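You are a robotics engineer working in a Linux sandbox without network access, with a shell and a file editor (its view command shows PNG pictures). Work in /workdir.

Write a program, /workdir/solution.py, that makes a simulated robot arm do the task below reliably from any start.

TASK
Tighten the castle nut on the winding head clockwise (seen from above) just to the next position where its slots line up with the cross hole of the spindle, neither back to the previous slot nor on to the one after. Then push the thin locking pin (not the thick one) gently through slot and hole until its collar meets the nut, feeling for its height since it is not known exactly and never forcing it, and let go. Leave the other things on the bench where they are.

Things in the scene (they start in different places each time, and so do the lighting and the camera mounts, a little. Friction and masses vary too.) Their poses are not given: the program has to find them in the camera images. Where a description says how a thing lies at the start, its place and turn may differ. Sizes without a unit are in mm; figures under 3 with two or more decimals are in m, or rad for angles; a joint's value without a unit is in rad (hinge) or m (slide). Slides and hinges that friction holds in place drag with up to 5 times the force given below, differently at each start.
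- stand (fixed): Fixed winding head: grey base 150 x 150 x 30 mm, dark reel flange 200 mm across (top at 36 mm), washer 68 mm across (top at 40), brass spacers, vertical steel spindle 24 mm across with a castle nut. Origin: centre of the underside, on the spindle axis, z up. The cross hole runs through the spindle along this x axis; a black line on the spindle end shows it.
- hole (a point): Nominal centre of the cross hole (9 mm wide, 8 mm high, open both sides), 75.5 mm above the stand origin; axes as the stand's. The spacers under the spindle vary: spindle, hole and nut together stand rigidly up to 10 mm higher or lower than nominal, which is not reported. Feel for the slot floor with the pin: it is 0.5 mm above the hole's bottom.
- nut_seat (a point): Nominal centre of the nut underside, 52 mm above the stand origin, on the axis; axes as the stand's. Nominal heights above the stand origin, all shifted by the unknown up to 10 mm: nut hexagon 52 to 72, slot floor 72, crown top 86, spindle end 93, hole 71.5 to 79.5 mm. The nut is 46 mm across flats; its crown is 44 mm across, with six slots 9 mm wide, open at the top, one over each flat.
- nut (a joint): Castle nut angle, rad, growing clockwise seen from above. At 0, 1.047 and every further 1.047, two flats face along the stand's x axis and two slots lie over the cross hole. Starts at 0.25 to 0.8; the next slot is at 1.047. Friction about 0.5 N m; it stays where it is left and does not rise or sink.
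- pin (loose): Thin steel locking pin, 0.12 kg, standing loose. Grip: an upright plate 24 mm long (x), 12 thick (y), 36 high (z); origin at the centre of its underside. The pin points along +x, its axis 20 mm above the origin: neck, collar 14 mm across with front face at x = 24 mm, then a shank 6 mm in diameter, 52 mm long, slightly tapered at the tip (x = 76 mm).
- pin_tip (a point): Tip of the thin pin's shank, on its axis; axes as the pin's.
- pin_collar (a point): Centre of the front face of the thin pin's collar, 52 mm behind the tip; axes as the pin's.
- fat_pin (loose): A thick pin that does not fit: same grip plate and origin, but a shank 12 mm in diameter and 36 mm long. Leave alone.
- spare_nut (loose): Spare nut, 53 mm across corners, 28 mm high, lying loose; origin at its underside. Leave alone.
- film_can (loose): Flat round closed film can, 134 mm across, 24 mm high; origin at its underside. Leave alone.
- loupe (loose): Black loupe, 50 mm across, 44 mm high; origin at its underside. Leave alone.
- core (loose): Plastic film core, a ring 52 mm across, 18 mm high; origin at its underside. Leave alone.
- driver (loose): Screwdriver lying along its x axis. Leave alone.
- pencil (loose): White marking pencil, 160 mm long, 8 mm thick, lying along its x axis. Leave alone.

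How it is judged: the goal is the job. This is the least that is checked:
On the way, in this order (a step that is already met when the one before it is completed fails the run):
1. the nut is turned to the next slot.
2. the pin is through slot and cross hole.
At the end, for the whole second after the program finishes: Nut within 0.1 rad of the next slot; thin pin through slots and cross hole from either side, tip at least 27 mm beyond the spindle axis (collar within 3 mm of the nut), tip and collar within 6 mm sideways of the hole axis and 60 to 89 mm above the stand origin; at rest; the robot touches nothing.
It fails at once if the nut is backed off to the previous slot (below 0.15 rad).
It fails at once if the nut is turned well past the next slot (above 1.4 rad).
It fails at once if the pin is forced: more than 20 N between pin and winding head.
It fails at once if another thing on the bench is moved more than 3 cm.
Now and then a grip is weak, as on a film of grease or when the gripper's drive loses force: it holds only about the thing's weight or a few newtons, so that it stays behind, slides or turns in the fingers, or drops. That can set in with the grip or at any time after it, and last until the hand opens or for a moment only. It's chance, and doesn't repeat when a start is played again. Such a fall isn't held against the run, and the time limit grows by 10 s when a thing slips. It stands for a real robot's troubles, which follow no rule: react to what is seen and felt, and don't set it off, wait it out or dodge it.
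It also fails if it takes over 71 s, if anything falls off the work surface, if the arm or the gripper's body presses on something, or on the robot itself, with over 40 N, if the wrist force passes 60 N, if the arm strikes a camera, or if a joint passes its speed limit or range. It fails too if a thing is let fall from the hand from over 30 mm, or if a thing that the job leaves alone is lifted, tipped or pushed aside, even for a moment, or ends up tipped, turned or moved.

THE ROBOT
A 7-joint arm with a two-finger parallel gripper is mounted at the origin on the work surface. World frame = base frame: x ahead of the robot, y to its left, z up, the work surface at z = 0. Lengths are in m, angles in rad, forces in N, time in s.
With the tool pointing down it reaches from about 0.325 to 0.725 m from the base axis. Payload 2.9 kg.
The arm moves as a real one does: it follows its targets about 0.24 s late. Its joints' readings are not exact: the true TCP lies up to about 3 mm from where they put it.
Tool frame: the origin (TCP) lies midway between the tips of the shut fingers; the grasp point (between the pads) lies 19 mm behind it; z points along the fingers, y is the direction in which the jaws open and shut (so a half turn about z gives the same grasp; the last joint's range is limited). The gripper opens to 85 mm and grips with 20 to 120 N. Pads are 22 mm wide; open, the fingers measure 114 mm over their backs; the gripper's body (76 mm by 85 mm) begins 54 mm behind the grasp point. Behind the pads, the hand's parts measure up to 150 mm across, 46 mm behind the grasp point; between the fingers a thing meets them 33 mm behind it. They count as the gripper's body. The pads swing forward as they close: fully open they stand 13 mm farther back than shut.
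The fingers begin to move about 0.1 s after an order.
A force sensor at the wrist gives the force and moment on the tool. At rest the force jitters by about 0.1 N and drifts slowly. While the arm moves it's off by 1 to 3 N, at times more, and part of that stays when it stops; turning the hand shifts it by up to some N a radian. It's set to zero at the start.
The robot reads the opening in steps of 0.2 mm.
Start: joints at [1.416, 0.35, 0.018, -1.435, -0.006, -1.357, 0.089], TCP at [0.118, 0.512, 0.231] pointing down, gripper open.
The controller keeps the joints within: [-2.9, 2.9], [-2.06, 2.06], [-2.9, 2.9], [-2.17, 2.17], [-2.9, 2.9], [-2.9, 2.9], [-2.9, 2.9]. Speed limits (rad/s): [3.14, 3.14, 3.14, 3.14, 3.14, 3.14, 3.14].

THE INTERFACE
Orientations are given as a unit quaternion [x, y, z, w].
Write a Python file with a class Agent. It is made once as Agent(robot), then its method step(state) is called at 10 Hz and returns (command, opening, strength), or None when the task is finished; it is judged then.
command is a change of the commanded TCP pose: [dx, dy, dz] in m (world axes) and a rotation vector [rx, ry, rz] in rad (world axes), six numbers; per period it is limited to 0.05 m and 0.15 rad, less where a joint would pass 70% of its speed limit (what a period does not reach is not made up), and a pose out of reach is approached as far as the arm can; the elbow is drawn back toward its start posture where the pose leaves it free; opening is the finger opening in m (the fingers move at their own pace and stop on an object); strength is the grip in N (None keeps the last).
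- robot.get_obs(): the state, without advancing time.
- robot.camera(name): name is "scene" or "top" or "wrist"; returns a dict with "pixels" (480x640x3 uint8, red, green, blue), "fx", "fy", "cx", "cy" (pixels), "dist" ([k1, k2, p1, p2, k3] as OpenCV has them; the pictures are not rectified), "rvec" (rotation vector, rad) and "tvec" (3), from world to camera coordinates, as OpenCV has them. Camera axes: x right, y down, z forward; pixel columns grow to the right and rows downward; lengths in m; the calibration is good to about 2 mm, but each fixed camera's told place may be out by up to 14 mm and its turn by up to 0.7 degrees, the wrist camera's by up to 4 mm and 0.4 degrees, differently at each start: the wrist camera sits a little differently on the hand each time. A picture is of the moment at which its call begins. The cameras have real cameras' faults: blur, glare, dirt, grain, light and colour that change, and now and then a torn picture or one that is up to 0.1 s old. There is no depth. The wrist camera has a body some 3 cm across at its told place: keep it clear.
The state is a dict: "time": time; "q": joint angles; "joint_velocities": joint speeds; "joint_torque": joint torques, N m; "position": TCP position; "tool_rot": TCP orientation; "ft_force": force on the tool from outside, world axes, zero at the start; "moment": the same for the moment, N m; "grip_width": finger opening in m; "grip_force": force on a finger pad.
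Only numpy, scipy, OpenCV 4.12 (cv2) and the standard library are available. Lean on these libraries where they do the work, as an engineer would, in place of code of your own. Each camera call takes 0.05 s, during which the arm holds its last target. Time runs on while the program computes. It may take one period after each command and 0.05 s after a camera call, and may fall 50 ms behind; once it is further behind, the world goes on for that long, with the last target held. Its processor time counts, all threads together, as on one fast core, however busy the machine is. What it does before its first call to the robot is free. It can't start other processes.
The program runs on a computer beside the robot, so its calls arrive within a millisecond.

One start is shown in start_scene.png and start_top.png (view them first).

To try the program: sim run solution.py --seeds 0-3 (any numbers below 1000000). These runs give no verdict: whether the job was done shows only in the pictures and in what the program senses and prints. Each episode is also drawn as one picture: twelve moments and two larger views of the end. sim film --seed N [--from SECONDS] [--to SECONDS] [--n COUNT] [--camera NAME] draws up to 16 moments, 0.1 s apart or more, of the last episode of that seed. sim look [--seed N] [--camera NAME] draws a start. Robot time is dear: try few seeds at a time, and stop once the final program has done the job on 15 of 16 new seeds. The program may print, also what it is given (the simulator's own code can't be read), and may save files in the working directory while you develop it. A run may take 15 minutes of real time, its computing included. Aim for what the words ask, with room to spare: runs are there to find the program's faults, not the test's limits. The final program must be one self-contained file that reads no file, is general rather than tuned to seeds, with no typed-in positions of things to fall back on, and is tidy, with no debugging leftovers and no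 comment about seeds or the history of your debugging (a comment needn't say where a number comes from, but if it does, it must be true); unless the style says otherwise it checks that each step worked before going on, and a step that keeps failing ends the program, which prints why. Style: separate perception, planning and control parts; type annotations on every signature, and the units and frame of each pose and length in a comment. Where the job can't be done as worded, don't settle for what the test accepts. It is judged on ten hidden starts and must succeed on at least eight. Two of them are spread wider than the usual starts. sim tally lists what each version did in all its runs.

View /workdir/start_scene.png

View /workdir/start_top.png

```bash
cd /workdir; ls -la; sim --help; sim run --help; sim film --help; sim look --help; nproc; python3 -c "import sys;print(sys.version)"; pip list 2>/dev/null
```

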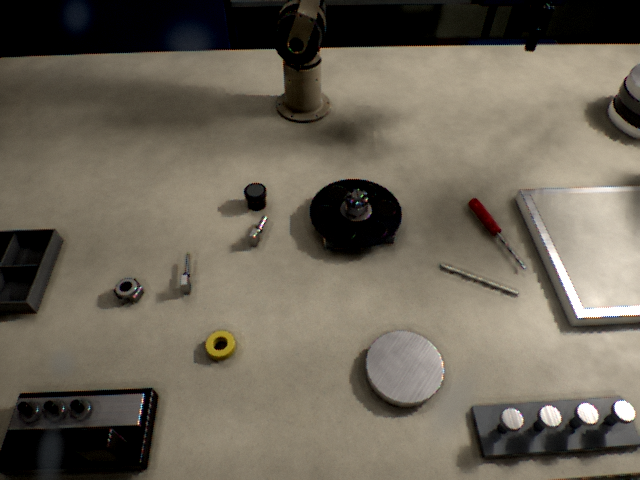

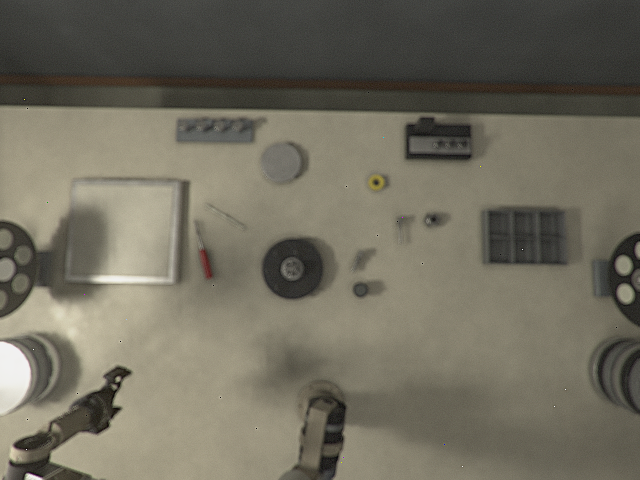

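```text
total 868
drwxr-xr-x  3 agent agent   4096 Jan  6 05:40 .
drwxr-xr-x 23 root  root    4096 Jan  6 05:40 ..
drwxr-xr-x  2 agent agent   4096 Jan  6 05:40 pics
-rw-r--r--  1 agent agent 395972 Jan  1  1970 start_scene.png
-rw-r--r--  1 agent agent 477718 Jan  1  1970 start_top.png
usage: sim [-h] {run,look,film,tally} ...

positional arguments:
  {run,look,film,tally}

options:
  -h, --help            show this help message and exit
usage: sim run [-h] [--seeds SEEDS] [--film] program

positional arguments:
  program

options:
  -h, --help     show this help message and exit
  --seeds SEEDS
  --film
usage: sim film [-h] [--seed SEED] [--from START] [--to STOP] [--n N]
                [--camera CAMERA]

options:
  -h, --help       show this help message and exit
  --seed SEED
  --from START
  --to STOP
  --n N
  --camera CAMERA
usage: sim look [-h] [--seed SEED] [--camera CAMERA]

options:
  -h, --help       show this help message and exit
  --seed SEED
  --camera CAMERA
4
3.13.15 (main, Aug  5 2026, 12:25:43) [GCC 15.3.0]
```

```bash
cd /workdir; sim look --seed 0 --camera wrist; for s in 1 2 3; do sim look --seed $s; done; ls pics; sim tally; python3 -c "import matplotlib" ; python3 -c "import cv2,scipy;print(cv2.__version__,scipy.__version__)"
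```

```text
picture: /workdir/pics/look_1.png
picture: /workdir/pics/look_2.png
picture: /workdir/pics/look_3.png
picture: /workdir/pics/look_4.png
look_1.png
look_2.png
look_3.png
look_4.png
no runs yet
4.12.0 1.16.1
Traceback (most recent call last):
  File "<string>", line 1, in <module>
    import matplotlib
ModuleNotFoundError: No module named 'matplotlib'
```

View /workdir/pics/look_1.png

View /workdir/pics/look_2.png

View /workdir/pics/look_3.png

View /workdir/pics/look_4.png

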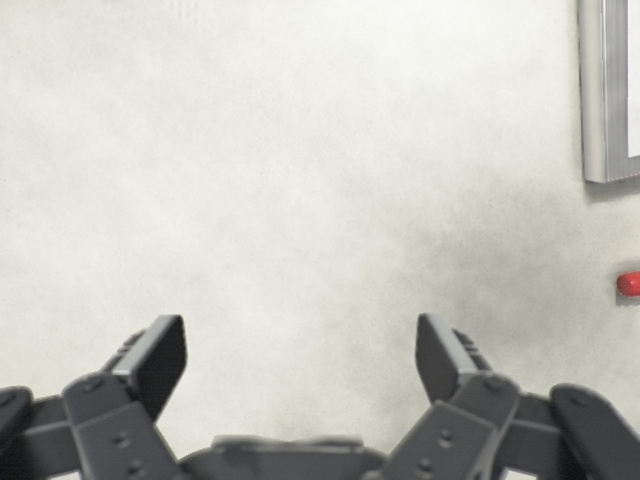

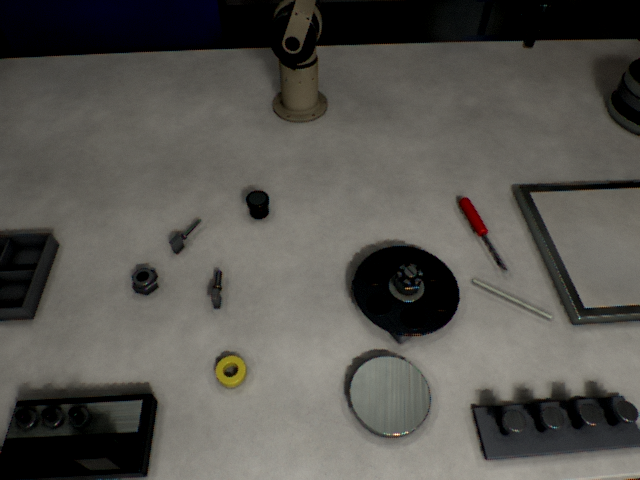

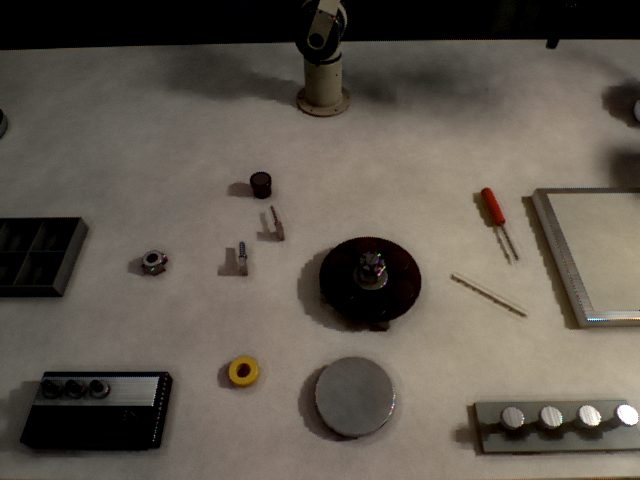

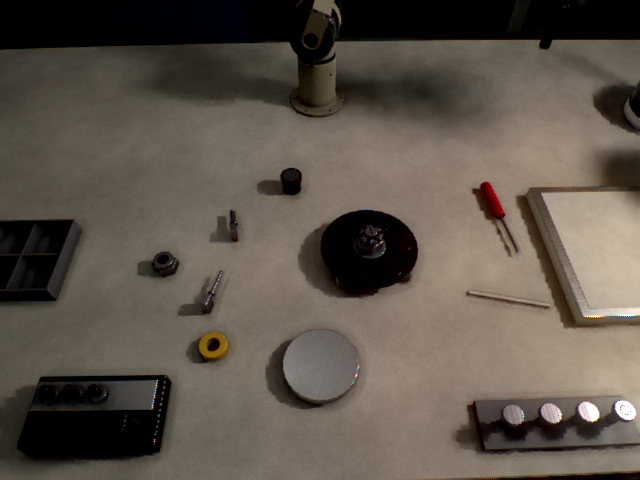

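```bash
cd /workdir; mkdir -p dev data; cat > dev/p0.py <<'E'
import numpy as np, pickle, time
from scipy.spatial.transform import Rotation as R
class Agent:
    def __init__(s, robot): s.r=robot
    def step(s, st):
        np.set_printoptions(precision=4,suppress=True)
        print(st)
        out={}
        for n in ("scene","top","wrist"):
            c=s.r.camera(n); out[n]=c
            print(n,{k:v for k,v in c.items() if k!='pixels'})
            Rc=R.from_rotvec(c['rvec']).as_matrix(); p=-Rc.T@np.array(c['tvec']); print('pos',p); print(Rc.T)
        Rt=R.from_quat(st['tool_rot']).as_matrix()
        print('tool',Rt); print('cam in tool',Rt.T@(p-st['position']), Rt.T@Rc.T)
        pickle.dump(out,open('/workdir/data/p0_%d.pkl'%int(time.time()*1000),'wb'))
        return None
E
sim run dev/p0.py --seeds 0-0; ls data pics
```

```text
seed 0: ran (1.45 s)
  peaks (forces smoothed over 0.04 s; joint_speed as a share of its limit): {'wrist_N': 0.01, 'joint_speed': 0.0}
  printed:
    {'time': 0.0, 'q': array([ 1.4128,  0.3498,  0.0222, -1.4348, -0.0062, -1.3559,  0.0905]), 'joint_velocities': array([-0.0036, -0.0022, -0.0029,  0.0005,  0.0011,  0.0057,  0.0007]), 'joint_torque': array([ -0.3538, -35.244 ,  -1.5243,  17.2536,  -2.0801,  -0.0637,
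             0.0102]), 'position': array([0.1172, 0.5124, 0.231 ]), 'tool_rot': array([ 0.7824,  0.6228, -0.0001, -0.001 ]), 'ft_force': array([0., 0., 0.]), 'moment': array([-0.0014, -0.0009, -0.0021]), 'grip_force': 0.0, 'grip_width': 0.08537399999999999}
    scene {'fx': 463.1133333333333, 'fy': 462.9133333333333, 'cx': 319.70666666666665, 'cy': 245.05999999999997, 'dist': array([-0.0074, -0.0532, -0.0006,  0.    ,  0.0362]), 'rvec': array([ 1.8564,  1.8346, -0.6026]), 'tvec': array([-0.0193, -0.3911,  1.3063])}
    pos [ 1.0982 -0.006   0.8085]
    [[ 0.0153  0.7989 -0.6013]
     [ 0.9998 -0.0059  0.0176]
     [ 0.0105 -0.6014 -0.7988]]
    top {'fx': 366.73, 'fy': 366.79, 'cx': 320.78, 'cy': 231.74, 'dist': array([-0.0328,  0.0366, -0.0002,  0.    , -0.0126]), 'rvec': array([ 2.1602, -2.1884,  0.1041]), 'tvec': array([0.0024, 0.5668, 1.1603])}
    pos [ 0.4558 -0.0019  1.2082]
    [[-0.013  -0.9955  0.0935]
     [-0.9999  0.0128 -0.0026]
     [ 0.0014 -0.0936 -0.9956]]
    wrist {'fx': 392.68, 'fy': 391.7, 'cx': 320.91, 'cy': 243.31, 'dist': array([-0.052 ,  0.057 ,  0.0002,  0.0005, -0.0183]), 'rvec': array([-2.8425,  0.3229,  0.047 ]), 'tvec': array([-0.0085,  0.4684,  0.5269])}
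    pos [0.1424 0.5795 0.3755]
    [[ 0.9745 -0.2153 -0.0632]
     [-0.2244 -0.936  -0.2714]
     [-0.0008  0.2786 -0.9604]]
    tool [[ 0.2243  0.9745 -0.0014]
     [ 0.9745 -0.2243  0.0014]
     [ 0.0011 -0.0017 -1.    ]]
    cam in tool [ 0.0712  0.0094 -0.1445] [[-0.0001 -0.9601 -0.2796]
     [ 1.     -0.0003  0.0009]
     [-0.0009 -0.2796  0.9601]]
1 run
data:
p0_1799214099717.pkl

pics:
look_1.png
look_2.png
look_3.png
look_4.png
```

```bash
cd /workdir; for s in $(seq 4 15); do sim look --seed $s >/dev/null; done; for s in $(seq 4 15); do sim look --seed $s --camera top >/dev/null; done; ls pics; python3 - <<'E'
import cv2,numpy as np
ims=[cv2.imread(f'pics/look_{i}.png')[130:450,80:560] for i in range(5,17)]
cv2.imwrite('dev/m.png',np.vstack([np.hstack(ims[i*3:i*3+3]) for i in range(4)]))
ims=[cv2.resize(cv2.imread(f'pics/look_{i}.png')[130:350,180:500],None,fx=1.5,fy=1.5) for i in range(17,29)]
cv2.imwrite('dev/m2.png',np.vstack([np.hstack(ims[i*3:i*3+3]) for i in range(4)]))
E
```

View /workdir/dev/m.png

View /workdir/dev/m2.png

```text
look_1.png
look_10.png
look_11.png
look_12.png
look_13.png
look_14.png
look_15.png
look_16.png
look_17.png
look_18.png
look_19.png
look_2.png
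look_20.png
look_21.png
look_22.png
look_23.png
look_24.png
look_25.png
look_26.png
look_27.png
look_28.png
look_3.png
look_4.png
look_5.png
look_6.png
look_7.png
look_8.png
look_9.png
```

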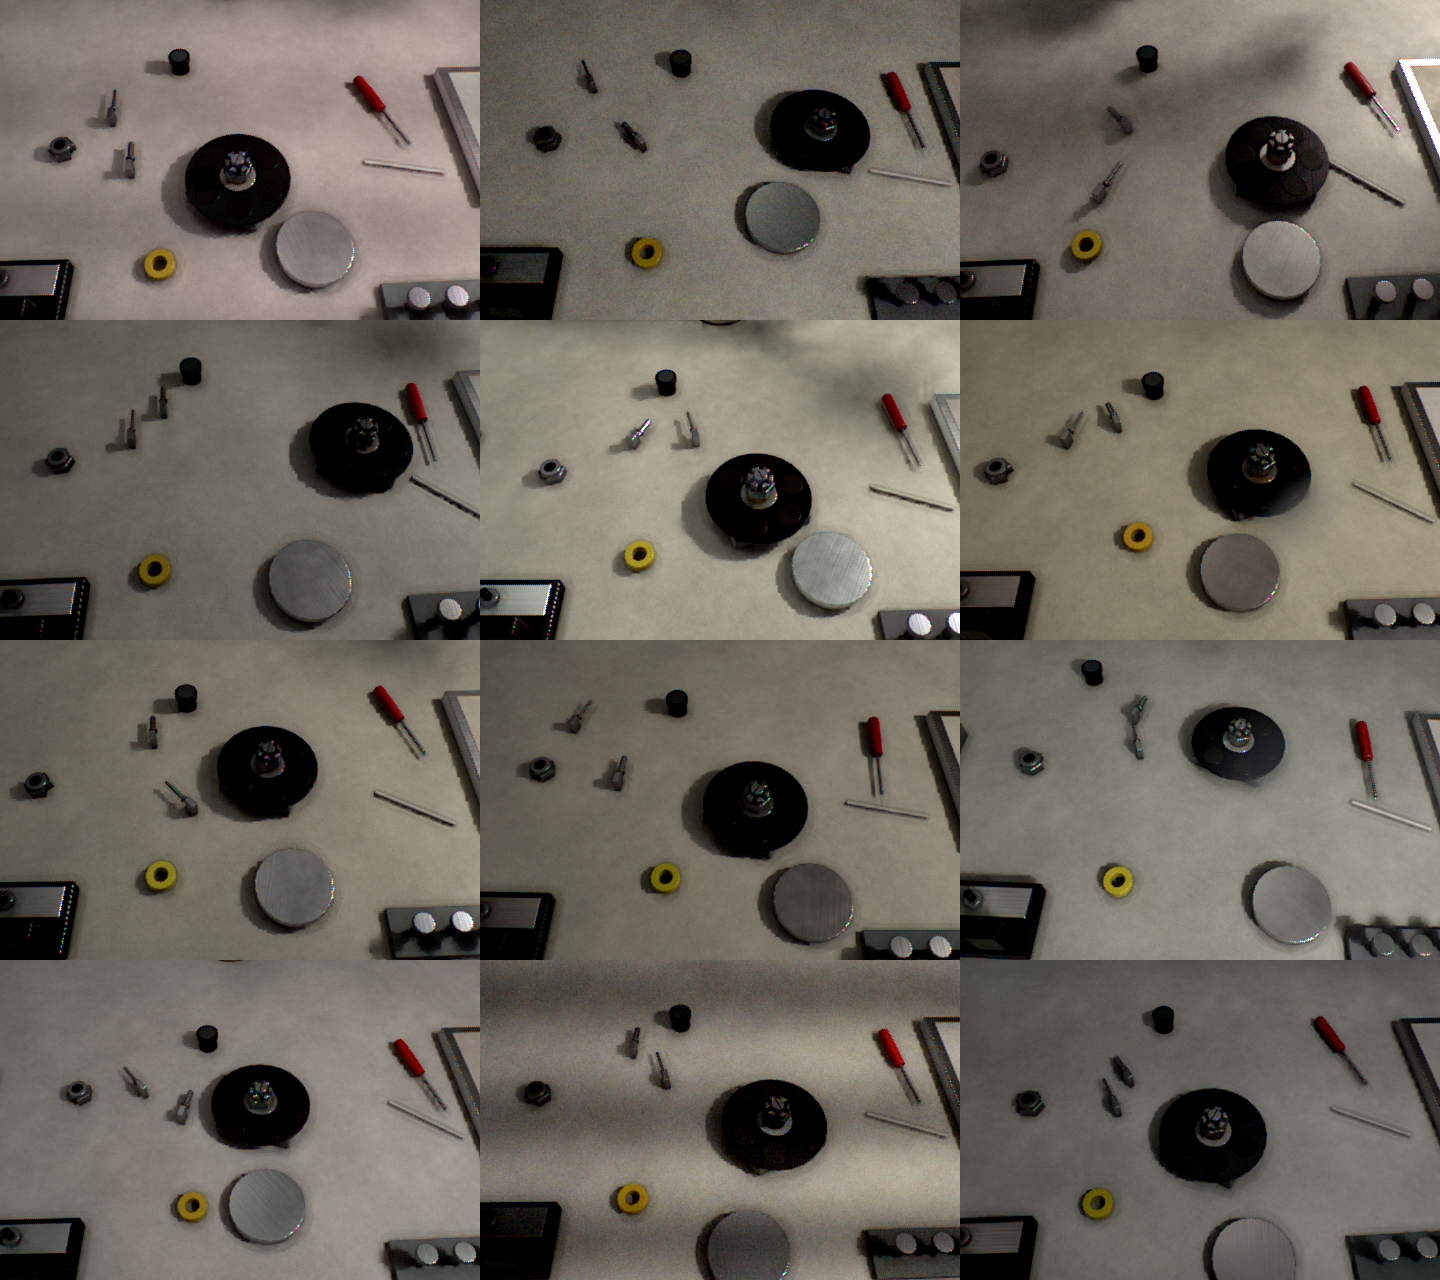

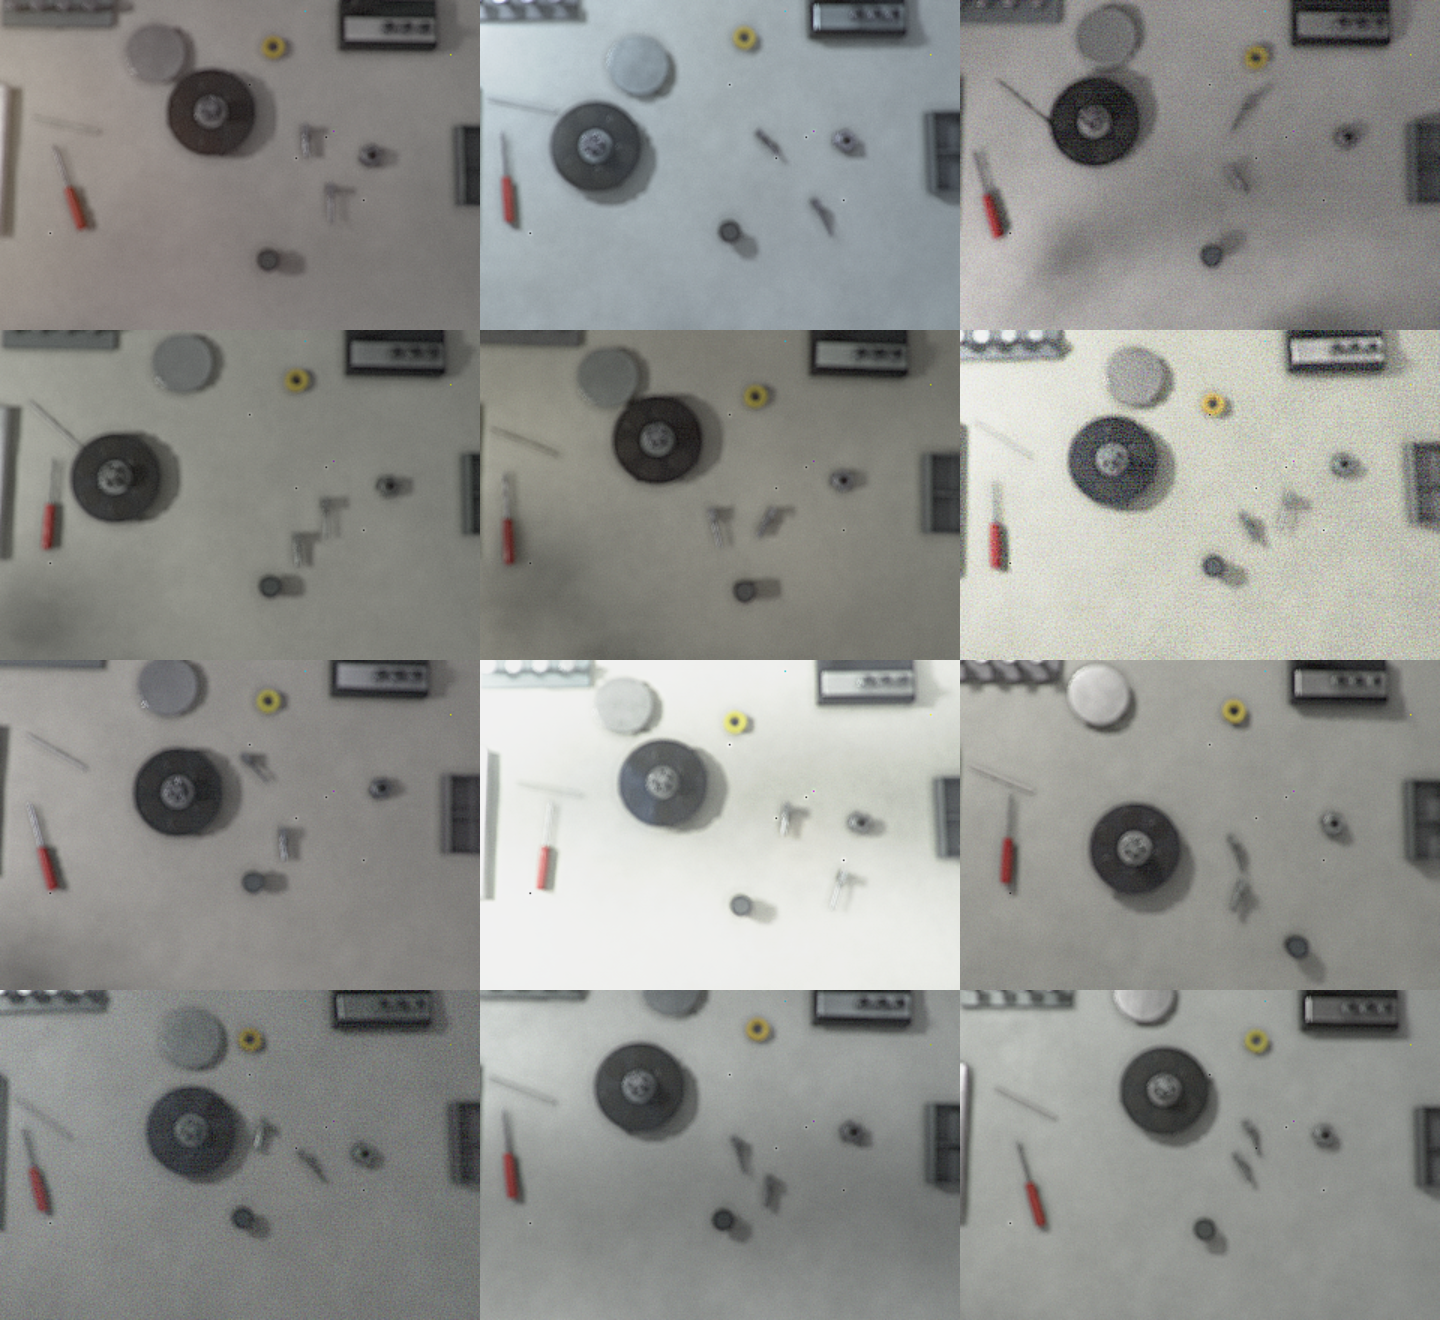

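```bash
cd /workdir; cat > dev/p1.py <<'E'
import numpy as np, pickle, time, cv2
from scipy.spatial.transform import Rotation as R
def down(yaw): return R.from_euler('z',yaw)*R.from_euler('x',np.pi)
def ortho(c,x0,y0,n,m,res,z):
    X,Y=np.meshgrid(x0+res*np.arange(n),y0+res*np.arange(m))
    P=np.stack([X,Y,np.full_like(X,z)],-1).reshape(-1,3)
    K=np.array([[c['fx'],0,c['cx']],[0,c['fy'],c['cy']],[0,0,1]])
    uv=cv2.projectPoints(P,c['rvec'],c['tvec'],K,c['dist'])[0].reshape(m,n,2).astype(np.float32)
    return cv2.remap(c['pixels'],uv,None,cv2.INTER_LINEAR,borderMode=cv2.BORDER_REPLICATE)
class Agent:
    def __init__(s, robot): s.r=robot; s.g=s.main(); s.log=[]; s.pics=[]; s.op=0.085
    def step(s, st):
        s.st=st
        try: c=next(s.g)
        except StopIteration:
            pickle.dump((s.pics,s.log),open('/workdir/data/p1_%d.pkl'%int(time.time()*1000),'wb')); return None
        s.log.append((st,s.p.copy(),s.R.as_quat()))
        return c,s.op,40
    def snap(s,tag,n='wrist'):
        c=s.r.camera(n); s.pics.append((tag,c,s.r.get_obs())); return c
    def move(s,p,yaw,hold=5):
        p0=s.p.copy(); y0=s.yaw; p=np.array(p)
        n=int(np.ceil(max(np.linalg.norm(p-p0)/0.035,abs(yaw-y0)/0.14,1)*1.3))+2
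        for i in range(1,n+1):
            u=i/n; u=u-0.25*np.sin(2*np.pi*u)/np.pi*0.6
            pn=p0+u*(p-p0); Rn=down(y0+u*(yaw-y0))
            c=np.r_[pn-s.p,(Rn*s.R.inv()).as_rotvec()]; s.p=pn; s.R=Rn
            yield c
        s.yaw=yaw
        for i in range(hold): yield np.zeros(6)
        print(round(s.st['time'],1),'err',np.round((s.st['position']-s.p)*1e3,2),np.round((R.from_quat(s.st['tool_rot'])*s.R.inv()).as_rotvec(),4),np.round(s.st['q'],2),np.round(s.st['ft_force'],1))
    def main(s):
        s.p=s.st['position'].copy(); s.R=R.from_quat(s.st['tool_rot']); m=s.R.as_matrix(); s.yaw=np.arctan2(m[1,0],m[0,0])
        c=s.snap('scene','scene'); s.snap('top','top'); s.snap('start')
        g=np.log(ortho(c,0.2,-0.4,130,160,0.005,0.036).mean(2).astype(np.float32)+10)
        r=np.hypot(*np.mgrid[-26:27,-26:27])*5
        k=((r>105)&(r<125))/((r>105)&(r<125)).sum()-((r>55)&(r<95))/((r>55)&(r<95)).sum()
        sc=cv2.filter2D(g,-1,k.astype(np.float32)); j,i=np.unravel_index(sc.argmax(),sc.shape)
        x,y=0.2+i*.005,-0.4+j*.005; print(x,y,sc.max())
        yield from s.move([x-0.06,y,0.15],0.0); s.snap('n0')
        yield from s.move([x-0.071,y+0.009,0.11],0.0); s.snap('n1'); s.snap('n1b')
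        yield from s.move([x-0.0,y,0.13],0.0); s.snap('n2')
        yield from s.move([x-0.1,y,0.08],0.0); s.snap('n3')
        yield from s.move([x-0.1,y,0.13],0.0,0)
        yield from s.move([x,y+0.07,0.13],-np.pi/2); s.snap('n4')
        yield from s.move([0.48,-0.15,0.2],-np.pi/2); s.snap('p0')
        yield from s.move([0.52,-0.18,0.11],-2.9); s.snap('p1')
        if TEST:
            for yw in (-3.2,-3.35,-3.5): yield from s.move([0.52,-0.18,0.11],yw)
            s.snap('p2')
TEST=True
E
sim run dev/p1.py --seeds 0-1; ls data pics
```

```text
seed 0: ran (17.0 s)
  peaks (forces smoothed over 0.04 s; joint_speed as a share of its limit): {'wrist_N': 1.49, 'joint_speed': 0.37}
  printed:
    0.48500000000000004 0.08999999999999997 2.0400984
    2.9 err [-1.   -0.    0.86] [ 0.0023  0.0011 -0.0007] [ 0.63  0.3  -0.39 -1.77  0.13 -1.1   0.2 ] [ 1.2 -1.7  0. ]
    3.8 err [ 0.53 -0.95  0.2 ] [-0.0027  0.0024  0.0005] [ 0.58  0.32 -0.3  -1.86  0.11 -0.99  0.24] [ 1.3 -1.4  0. ]
    4.9 err [-0.58 -1.24  0.06] [-0.0014  0.0006 -0.0001] [ 0.42  0.41 -0.2  -1.65  0.09 -1.09  0.2 ] [ 1.3 -1.4 -0.1]
    6.2 err [1.17 0.34 0.64] [-0.0021  0.0022  0.0032] [ 0.51  0.28 -0.2  -1.99  0.07 -0.88  0.28] [ 1.2 -1.2 -0. ]
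    6.6 err [ -1.03  -2.32 -28.4 ] [-0.0027  0.0042 -0.0021] [ 0.51  0.24 -0.2  -1.97  0.06 -0.94  0.29] [ 1.  -1.8 -0.2]
    8.8 err [-0.41 -0.7   1.43] [0.0036 0.0003 0.0024] [ 0.59  0.46 -0.25 -1.59  0.13 -1.11  1.87] [-0.1 -2.8 -0.2]
    10.8 err [-0.28 -0.23  0.09] [0.0016 0.0016 0.0009] [-0.05  0.37 -0.22 -1.51  0.09 -1.27  1.29] [-0.3 -3.1  0.3]
    12.8 err [1.56 0.72 0.45] [ 0.0026 -0.0004  0.0051] [-0.08  0.57 -0.26 -1.47  0.16 -1.12  2.52] [-1.8 -1.6  0. ]
    13.8 err [ 0.1  -1.24  0.55] [ 0.0009 -0.0023  0.0043] [-0.07  0.57 -0.28 -1.47  0.17 -1.12  2.81] [-1.9 -1.3  0.1]
    14.8 err [ 0.56 -0.22  0.19] [ 0.0016 -0.0014  0.0039] [ 0.04  0.63 -0.45 -1.43  0.29 -1.14  2.88] [-1.8 -1.2 -0. ]
    15.7 err [1.47 2.21 0.06] [ 0.0021 -0.0016  0.0082] [ 0.17  0.75 -0.72 -1.38  0.51 -1.2   2.89] [-1.  -1.1 -0.2]
seed 1: ran (17.6 s)
  peaks (forces smoothed over 0.04 s; joint_speed as a share of its limit): {'wrist_N': 1.87, 'joint_speed': 0.37}
  printed:
    0.64 0.16500000000000004 2.3374364
    3.0 err [-0.77 -0.64  0.79] [0.0002 0.0007 0.0007] [ 0.47  0.63 -0.2  -1.25  0.12 -1.27  0.27] [-1.2 -0.1 -0.1]
    4.0 err [-0.51  2.19 -0.17] [-0.0025  0.0028  0.0059] [ 0.46  0.63 -0.13 -1.35  0.08 -1.17  0.31] [-1.3  0.2 -0.2]
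    5.1 err [-0.59 -0.94  0.24] [-0.0012  0.0005  0.0003] [ 0.33  0.74 -0.02 -1.08  0.01 -1.32  0.31] [-1.2  0.4 -0. ]
    6.3 err [ 1.55 -1.31  0.19] [-0.004   0.0025  0.0012] [ 0.4   0.58 -0.04 -1.5   0.02 -1.06  0.35] [-1.5  0.1 -0.2]
    6.8 err [ -1.61  -0.75 -28.69] [-0.0009  0.0055 -0.0011] [ 0.4   0.55 -0.03 -1.49  0.02 -1.1   0.36] [-1.7  0.6 -1.2]
    9.0 err [ 0.11 -0.81  2.59] [ 0.003  -0.0009  0.0035] [ 0.46  0.82 -0.1  -0.96  0.08 -1.37  1.94] [-1.5  1.4 -0.2]
    11.3 err [ 1.15 -0.24 -0.03] [ 0.0016  0.0007 -0.0004] [-0.09  0.36 -0.17 -1.52  0.06 -1.27  1.31] [-1.2  1.7 -0. ]
    13.4 err [-0.51  1.6   1.18] [ 0.0044 -0.0003  0.0045] [-0.09  0.56 -0.24 -1.48  0.14 -1.12  2.54] [-0.1  1.7  0. ]
    14.4 err [ 0.58 -1.37  0.23] [ 0.0006 -0.0021  0.0045] [-0.08  0.57 -0.26 -1.48  0.16 -1.11  2.82] [-0.2  1.8 -0.1]
    15.3 err [0.8  0.43 0.19] [ 0.0016 -0.0014  0.0051] [ 0.03  0.63 -0.45 -1.43  0.29 -1.14  2.88] [ 0.5  1.3 -0. ]
    16.2 err [0.85 0.8  0.14] [ 0.0016 -0.0013  0.0058] [ 0.17  0.75 -0.72 -1.38  0.51 -1.2   2.89] [ 0.1  1.4 -0.2]
seed 0 drawn, picture: /workdir/pics/film_3_0.png
seed 1 drawn, picture: /workdir/pics/film_3_1.png
2 run
data:
p0_1799214099717.pkl
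p1_1799214257996.pkl
p1_1799214258194.pkl

pics:
film_3_0.png
film_3_1.png
look_1.png
look_10.png
look_11.png
look_12.png
look_13.png
look_14.png
look_15.png
look_16.png
look_17.png
look_18.png
look_19.png
look_2.png
look_20.png
look_21.png
look_22.png
look_23.png
look_24.png
look_25.png
look_26.png
look_27.png
look_28.png
look_3.png
look_4.png
look_5.png
look_6.png
look_7.png
look_8.png
look_9.png
```

```bash
cd /workdir; cat > dev/show.py <<'E'
import pickle,sys,cv2,numpy as np
pics,log=pickle.load(open(sys.argv[1],'rb'))
d={t:c for t,c,o in pics}
tags=sys.argv[2].split(',')
ims=[d[t]['pixels'][...,::-1] for t in tags]
while len(ims)%3: ims.append(ims[0]*0)
cv2.imwrite(sys.argv[3],np.vstack([np.hstack(ims[i:i+3]) for i in range(0,len(ims),3)]))
E
f=(data/p1_*); python3 dev/show.py ${f[0]} n0,n1,n2,n3,n4,p0,p1,p2 dev/m.png;python3 dev/show.py ${f[1]} n0,n1,n2,n3,n4,p0,p1,p2 dev/m2.png
python3 - <<'E'
import pickle,glob,numpy as np
np.set_printoptions(precision=2,suppress=True,linewidth=200)
pics,log=pickle.load(open(sorted(glob.glob('data/p1*'))[0],'rb'))
for st,p,q in log[:70]: print(round(st['time'],2),p*1e3,(st['position']-p)*1e3,st['ft_force'],st['moment'])
E
```

View /workdir/dev/m.png

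View /workdir/dev/m2.png

```text
0.0 [127.01 498.9  228.42] [-9.85 13.52  2.59] [0. 0. 0.] [-0. -0. -0.]
0.25 [137.2  484.92 225.74] [-20.01  27.51   5.49] [ 0.03  0.07 -0.38] [-0. -0.  0.]
0.35 [148.03 470.06 222.89] [-29.55  40.51   9.92] [-0.11  1.47  1.06] [ 0.03  0.   -0.  ]
0.45 [159.76 453.96 219.8 ] [-35.9   47.81  11.06] [-0.35  0.76  0.73] [ 0.03  0.06 -0.01]
0.55 [172.57 436.38 216.43] [-37.6   52.17  11.57] [-0.1   0.57 -1.21] [ 0.01  0.01 -0.  ]
0.65 [186.56 417.18 212.75] [-40.77  57.38  12.59] [-0.33  1.29  0.09] [ 0.02  0.01 -0.01]
0.75 [201.74 396.36 208.75] [-44.43  62.89  13.75] [-1.58 -0.7   0.64] [0.02 0.01 0.  ]
0.85 [217.99 374.05 204.48] [-47.9   68.25  14.88] [ 0.3  -0.92  0.16] [0.02 0.   0.  ]
0.95 [235.15 350.51 199.96] [-51.15  73.28  15.93] [-0.39 -0.71 -0.81] [0.01 0.   0.  ]
1.05 [252.94 326.09 195.28] [-53.89  77.62  16.82] [0.25 0.33 0.37] [ 0. -0.  0.]
1.15 [271.08 301.21 190.51] [-55.89  80.98  17.5 ] [ 0.99  0.1  -0.02] [-0.   -0.01 -0.  ]
1.25 [289.21 276.33 185.73] [-57.01  83.1   17.92] [0.12 0.04 0.06] [-0.01 -0.01 -0.  ]
1.35 [307.01 251.9  181.05] [-57.17  83.83  18.03] [-0.04  0.96 -1.73] [-0.01 -0.01 -0.  ]
1.45 [324.17 228.36 176.54] [-56.37  83.1   17.84] [ 0.63 -1.61 -0.16] [-0.01 -0.02 -0.  ]
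1.55 [340.42 206.06 172.26] [-54.68  80.99  17.36] [0.6  0.42 0.28] [-0.01 -0.02 -0.  ]
1.65 [355.59 185.24 168.27] [-52.24  77.75  17.49] [1.23 0.19 1.03] [-0.01 -0.04 -0.01]
1.75 [369.58 166.04 164.58] [-48.99  73.59  18.  ] [ 0.88  0.15 -0.3 ] [-0.03 -0.03 -0.01]
1.85 [382.4  148.46 161.21] [-45.62  68.75  17.27] [ 1.78 -1.17 -0.51] [-0.04 -0.04 -0.01]
1.95 [394.13 132.36 158.12] [-43.05  62.94  15.48] [ 2.66 -0.91 -0.53] [-0.03 -0.06 -0.01]
2.05 [404.96 117.5  155.27] [-41.91  56.43  12.85] [ 2.26 -0.84 -0.11] [-0.05 -0.03 -0.01]
2.15 [415.15 103.52 152.59] [-39.17  51.37  11.93] [ 0.56 -0.39 -0.56] [-0.03 -0.04 -0.01]
2.25 [425.  90. 150.] [-36.72  47.1   11.38] [ 1.72 -1.23  0.78] [-0.04 -0.04 -0.01]
2.35 [425.  90. 150.] [-25.3   30.33   8.49] [ 1.43 -1.2  -0.62] [-0.06 -0.05 -0.01]
2.45 [425.  90. 150.] [-15.09  15.94   5.78] [ 1.35 -0.9  -0.52] [-0.06 -0.06 -0.01]
2.55 [425.  90. 150.] [-7.82  4.56  4.06] [ 1.16 -1.69 -0.17] [-0.08 -0.05 -0.02]
2.65 [425.  90. 150.] [-3.68 -0.45  2.86] [ 1.57 -1.54 -0.08] [-0.06 -0.05 -0.02]
2.75 [425.  90. 150.] [-1.73 -0.9   1.72] [ 1.34 -1.16 -0.48] [-0.06 -0.05 -0.01]
2.85 [422.78  91.82 141.91] [ 1.23 -1.82  8.95] [ 1.15 -1.65  0.04] [-0.05 -0.04 -0.02]
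3.0 [419.5  94.5 130. ] [ 5.81 -4.39 20.11] [ 0.89 -1.88  0.  ] [-0.06 -0.03 -0.02]
3.1 [416.22  97.18 118.09] [11.09 -5.84 31.  ] [ 2.2  -0.78  0.91] [-0.03 -0.08 -0.01]
3.2 [414.  99. 110.] [11.22 -6.46 32.96] [ 1.11 -1.78  0.37] [-0.05 -0.05 -0.01]
3.3 [414.  99. 110.] [ 7.9  -4.73 23.3 ] [ 1.29 -1.67 -0.25] [-0.04 -0.03 -0.02]
3.4 [414.  99. 110.] [ 4.67 -2.92 13.52] [ 0.7  -1.63 -0.02] [-0.03 -0.03 -0.02]
3.5 [414.  99. 110.] [ 2.49 -1.67  6.89] [ 1.31 -0.96 -0.68] [-0.03 -0.03 -0.01]
3.6 [414.  99. 110.] [ 1.46 -1.08  3.47] [ 0.88 -1.15 -0.63] [-0.04 -0.04 -0.01]
3.7 [414.  99. 110.] [ 0.92 -0.93  1.55] [ 1.1  -1.4  -0.08] [-0.04 -0.03 -0.01]
3.8 [424.98  97.61 113.09] [-10.45   0.45  -2.89] [ 1.29 -1.42  0.01] [-0.04 -0.04 -0.01]
4.0 [440.41  95.65 117.44] [-26.19   2.29  -8.78] [ 1.   -1.01 -0.07] [-0.03 -0.05 -0.02]
4.1 [458.59  93.35 122.56] [-43.99   4.56 -13.25] [ 0.17 -1.7  -0.84] [-0.05  0.03 -0.01]
4.2 [474.02  91.39 126.91] [-50.2    8.56 -13.3 ] [ 1.13 -0.79  0.55] [ 0.04  0.   -0.01]
4.3 [485.  90. 130.] [-47.79   7.58 -12.35] [ 1.27 -1.65  0.24] [-0.06 -0.03 -0.01]
4.4 [485.  90. 130.] [-33.14   5.89  -8.23] [ 0.61 -0.93 -0.02] [-0.05 -0.05 -0.01]
4.5 [485.  90. 130.] [-19.18   3.87  -4.45] [ 1.42 -1.16 -0.4 ] [-0.04 -0.06 -0.02]
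4.6 [485.  90. 130.] [-8.97  1.   -1.92] [ 1.79 -0.93  0.06] [-0.04 -0.06 -0.02]
4.7 [485.  90. 130.] [-3.74 -2.89 -0.67] [ 1.51 -3.26  0.18] [-0.15 -0.08 -0.02]
4.8 [485.  90. 130.] [-1.63 -1.62 -0.19] [ 1.1  -1.29 -0.32] [-0.03 -0.04 -0.01]
4.9 [474.45  90.   124.72] [ 9.97 -1.24  5.33] [ 1.31 -1.43 -0.06] [-0.05 -0.04 -0.02]
5.05 [461.08  90.   118.04] [23.92 -0.86 11.84] [ 1.1  -1.41 -0.17] [-0.05 -0.04 -0.01]
5.15 [444.21  90.   109.61] [39.2  -0.7  18.46] [ 0.86 -1.29 -0.62] [-0.01 -0.09 -0.02]
5.25 [425.79  90.   100.39] [49.6  -1.88 23.01] [ 1.58 -2.67  0.45] [-0.06 -0.06 -0.01]
5.35 [408.92  90.    91.96] [54.99 -1.8  25.85] [ 1.72 -1.42  0.75] [-0.05 -0.06 -0.02]
5.45 [395.55  90.    85.28] [53.79 -1.   25.31] [ 1.05 -1.44  0.36] [-0.04 -0.05 -0.02]
5.55 [385.  90.  80.] [48.29 -0.   22.65] [ 1.14 -0.87  1.03] [-0.04 -0.05 -0.01]
5.65 [385.  90.  80.] [32.75  0.83 15.  ] [ 0.61 -1.27  0.43] [-0.04 -0.04 -0.01]
5.75 [385.  90.  80.] [18.89  1.49  8.42] [ 1.19 -1.95  0.22] [-0.05 -0.03 -0.02]
5.85 [385.  90.  80.] [8.51 2.98 4.04] [ 1.13 -1.56 -0.44] [-0.04 -0.03 -0.01]
5.95 [385.  90.  80.] [4.16 2.22 1.97] [ 1.62 -1.67  0.17] [-0.06 -0.03 -0.01]
6.05 [385.  90.  80.] [2.13 0.97 1.04] [ 1.13 -1.21 -0.  ] [-0.04 -0.04 -0.02]
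6.15 [385.    90.    90.11] [ 1.17  0.34 -9.48] [ 1.18 -1.17 -0.04] [-0.04 -0.04 -0.02]
6.3 [385.  90. 105.] [  0.58   0.03 -24.42] [ 0.85 -1.49 -0.43] [-0.04 -0.03 -0.02]
6.4 [385.    90.   119.89] [  0.81  -0.16 -37.  ] [ 1.4  -1.18 -0.66] [-0.03 -0.06 -0.01]
6.5 [385.  90. 130.] [ -2.54  -2.05 -40.28] [-0.15 -1.65 -1.21] [-0.05 -0.01 -0.02]
6.6 [389.16  92.91 130.  ] [ -5.19  -5.23 -28.4 ] [ 1.   -1.79 -0.22] [-0.05 -0.06 -0.02]
6.7 [393.55  95.98 130.  ] [ -9.15  -8.13 -16.75] [ 2.11 -1.53  0.84] [-0.04 -0.03 -0.02]
6.8 [398.37  99.36 130.  ] [-12.15 -10.29  -8.38] [ 0.85 -1.71  0.13] [-0.05 -0.04 -0.02]
6.9 [403.78 103.14 130.  ] [-14.88 -12.1   -3.62] [ 0.55 -1.48  0.97] [-0.05 -0.02 -0.02]
7.0 [409.82 107.37 130.  ] [-16.62 -14.05   0.33] [ 1.15 -1.51  0.47] [-0.06 -0.03 -0.01]
7.1 [416.48 112.04 130.  ] [-18.55 -16.36   1.85] [ 1.29 -1.35  0.69] [-0.05 -0.03 -0.01]
7.2 [423.66 117.06 130.  ] [-20.53 -18.05   2.46] [ 0.67 -1.78  0.22] [-0.06 -0.03 -0.02]
7.3 [431.18 122.33 130.  ] [-22.28 -19.27   2.73] [ 0.9  -2.03 -0.29] [-0.07 -0.04 -0.02]
```

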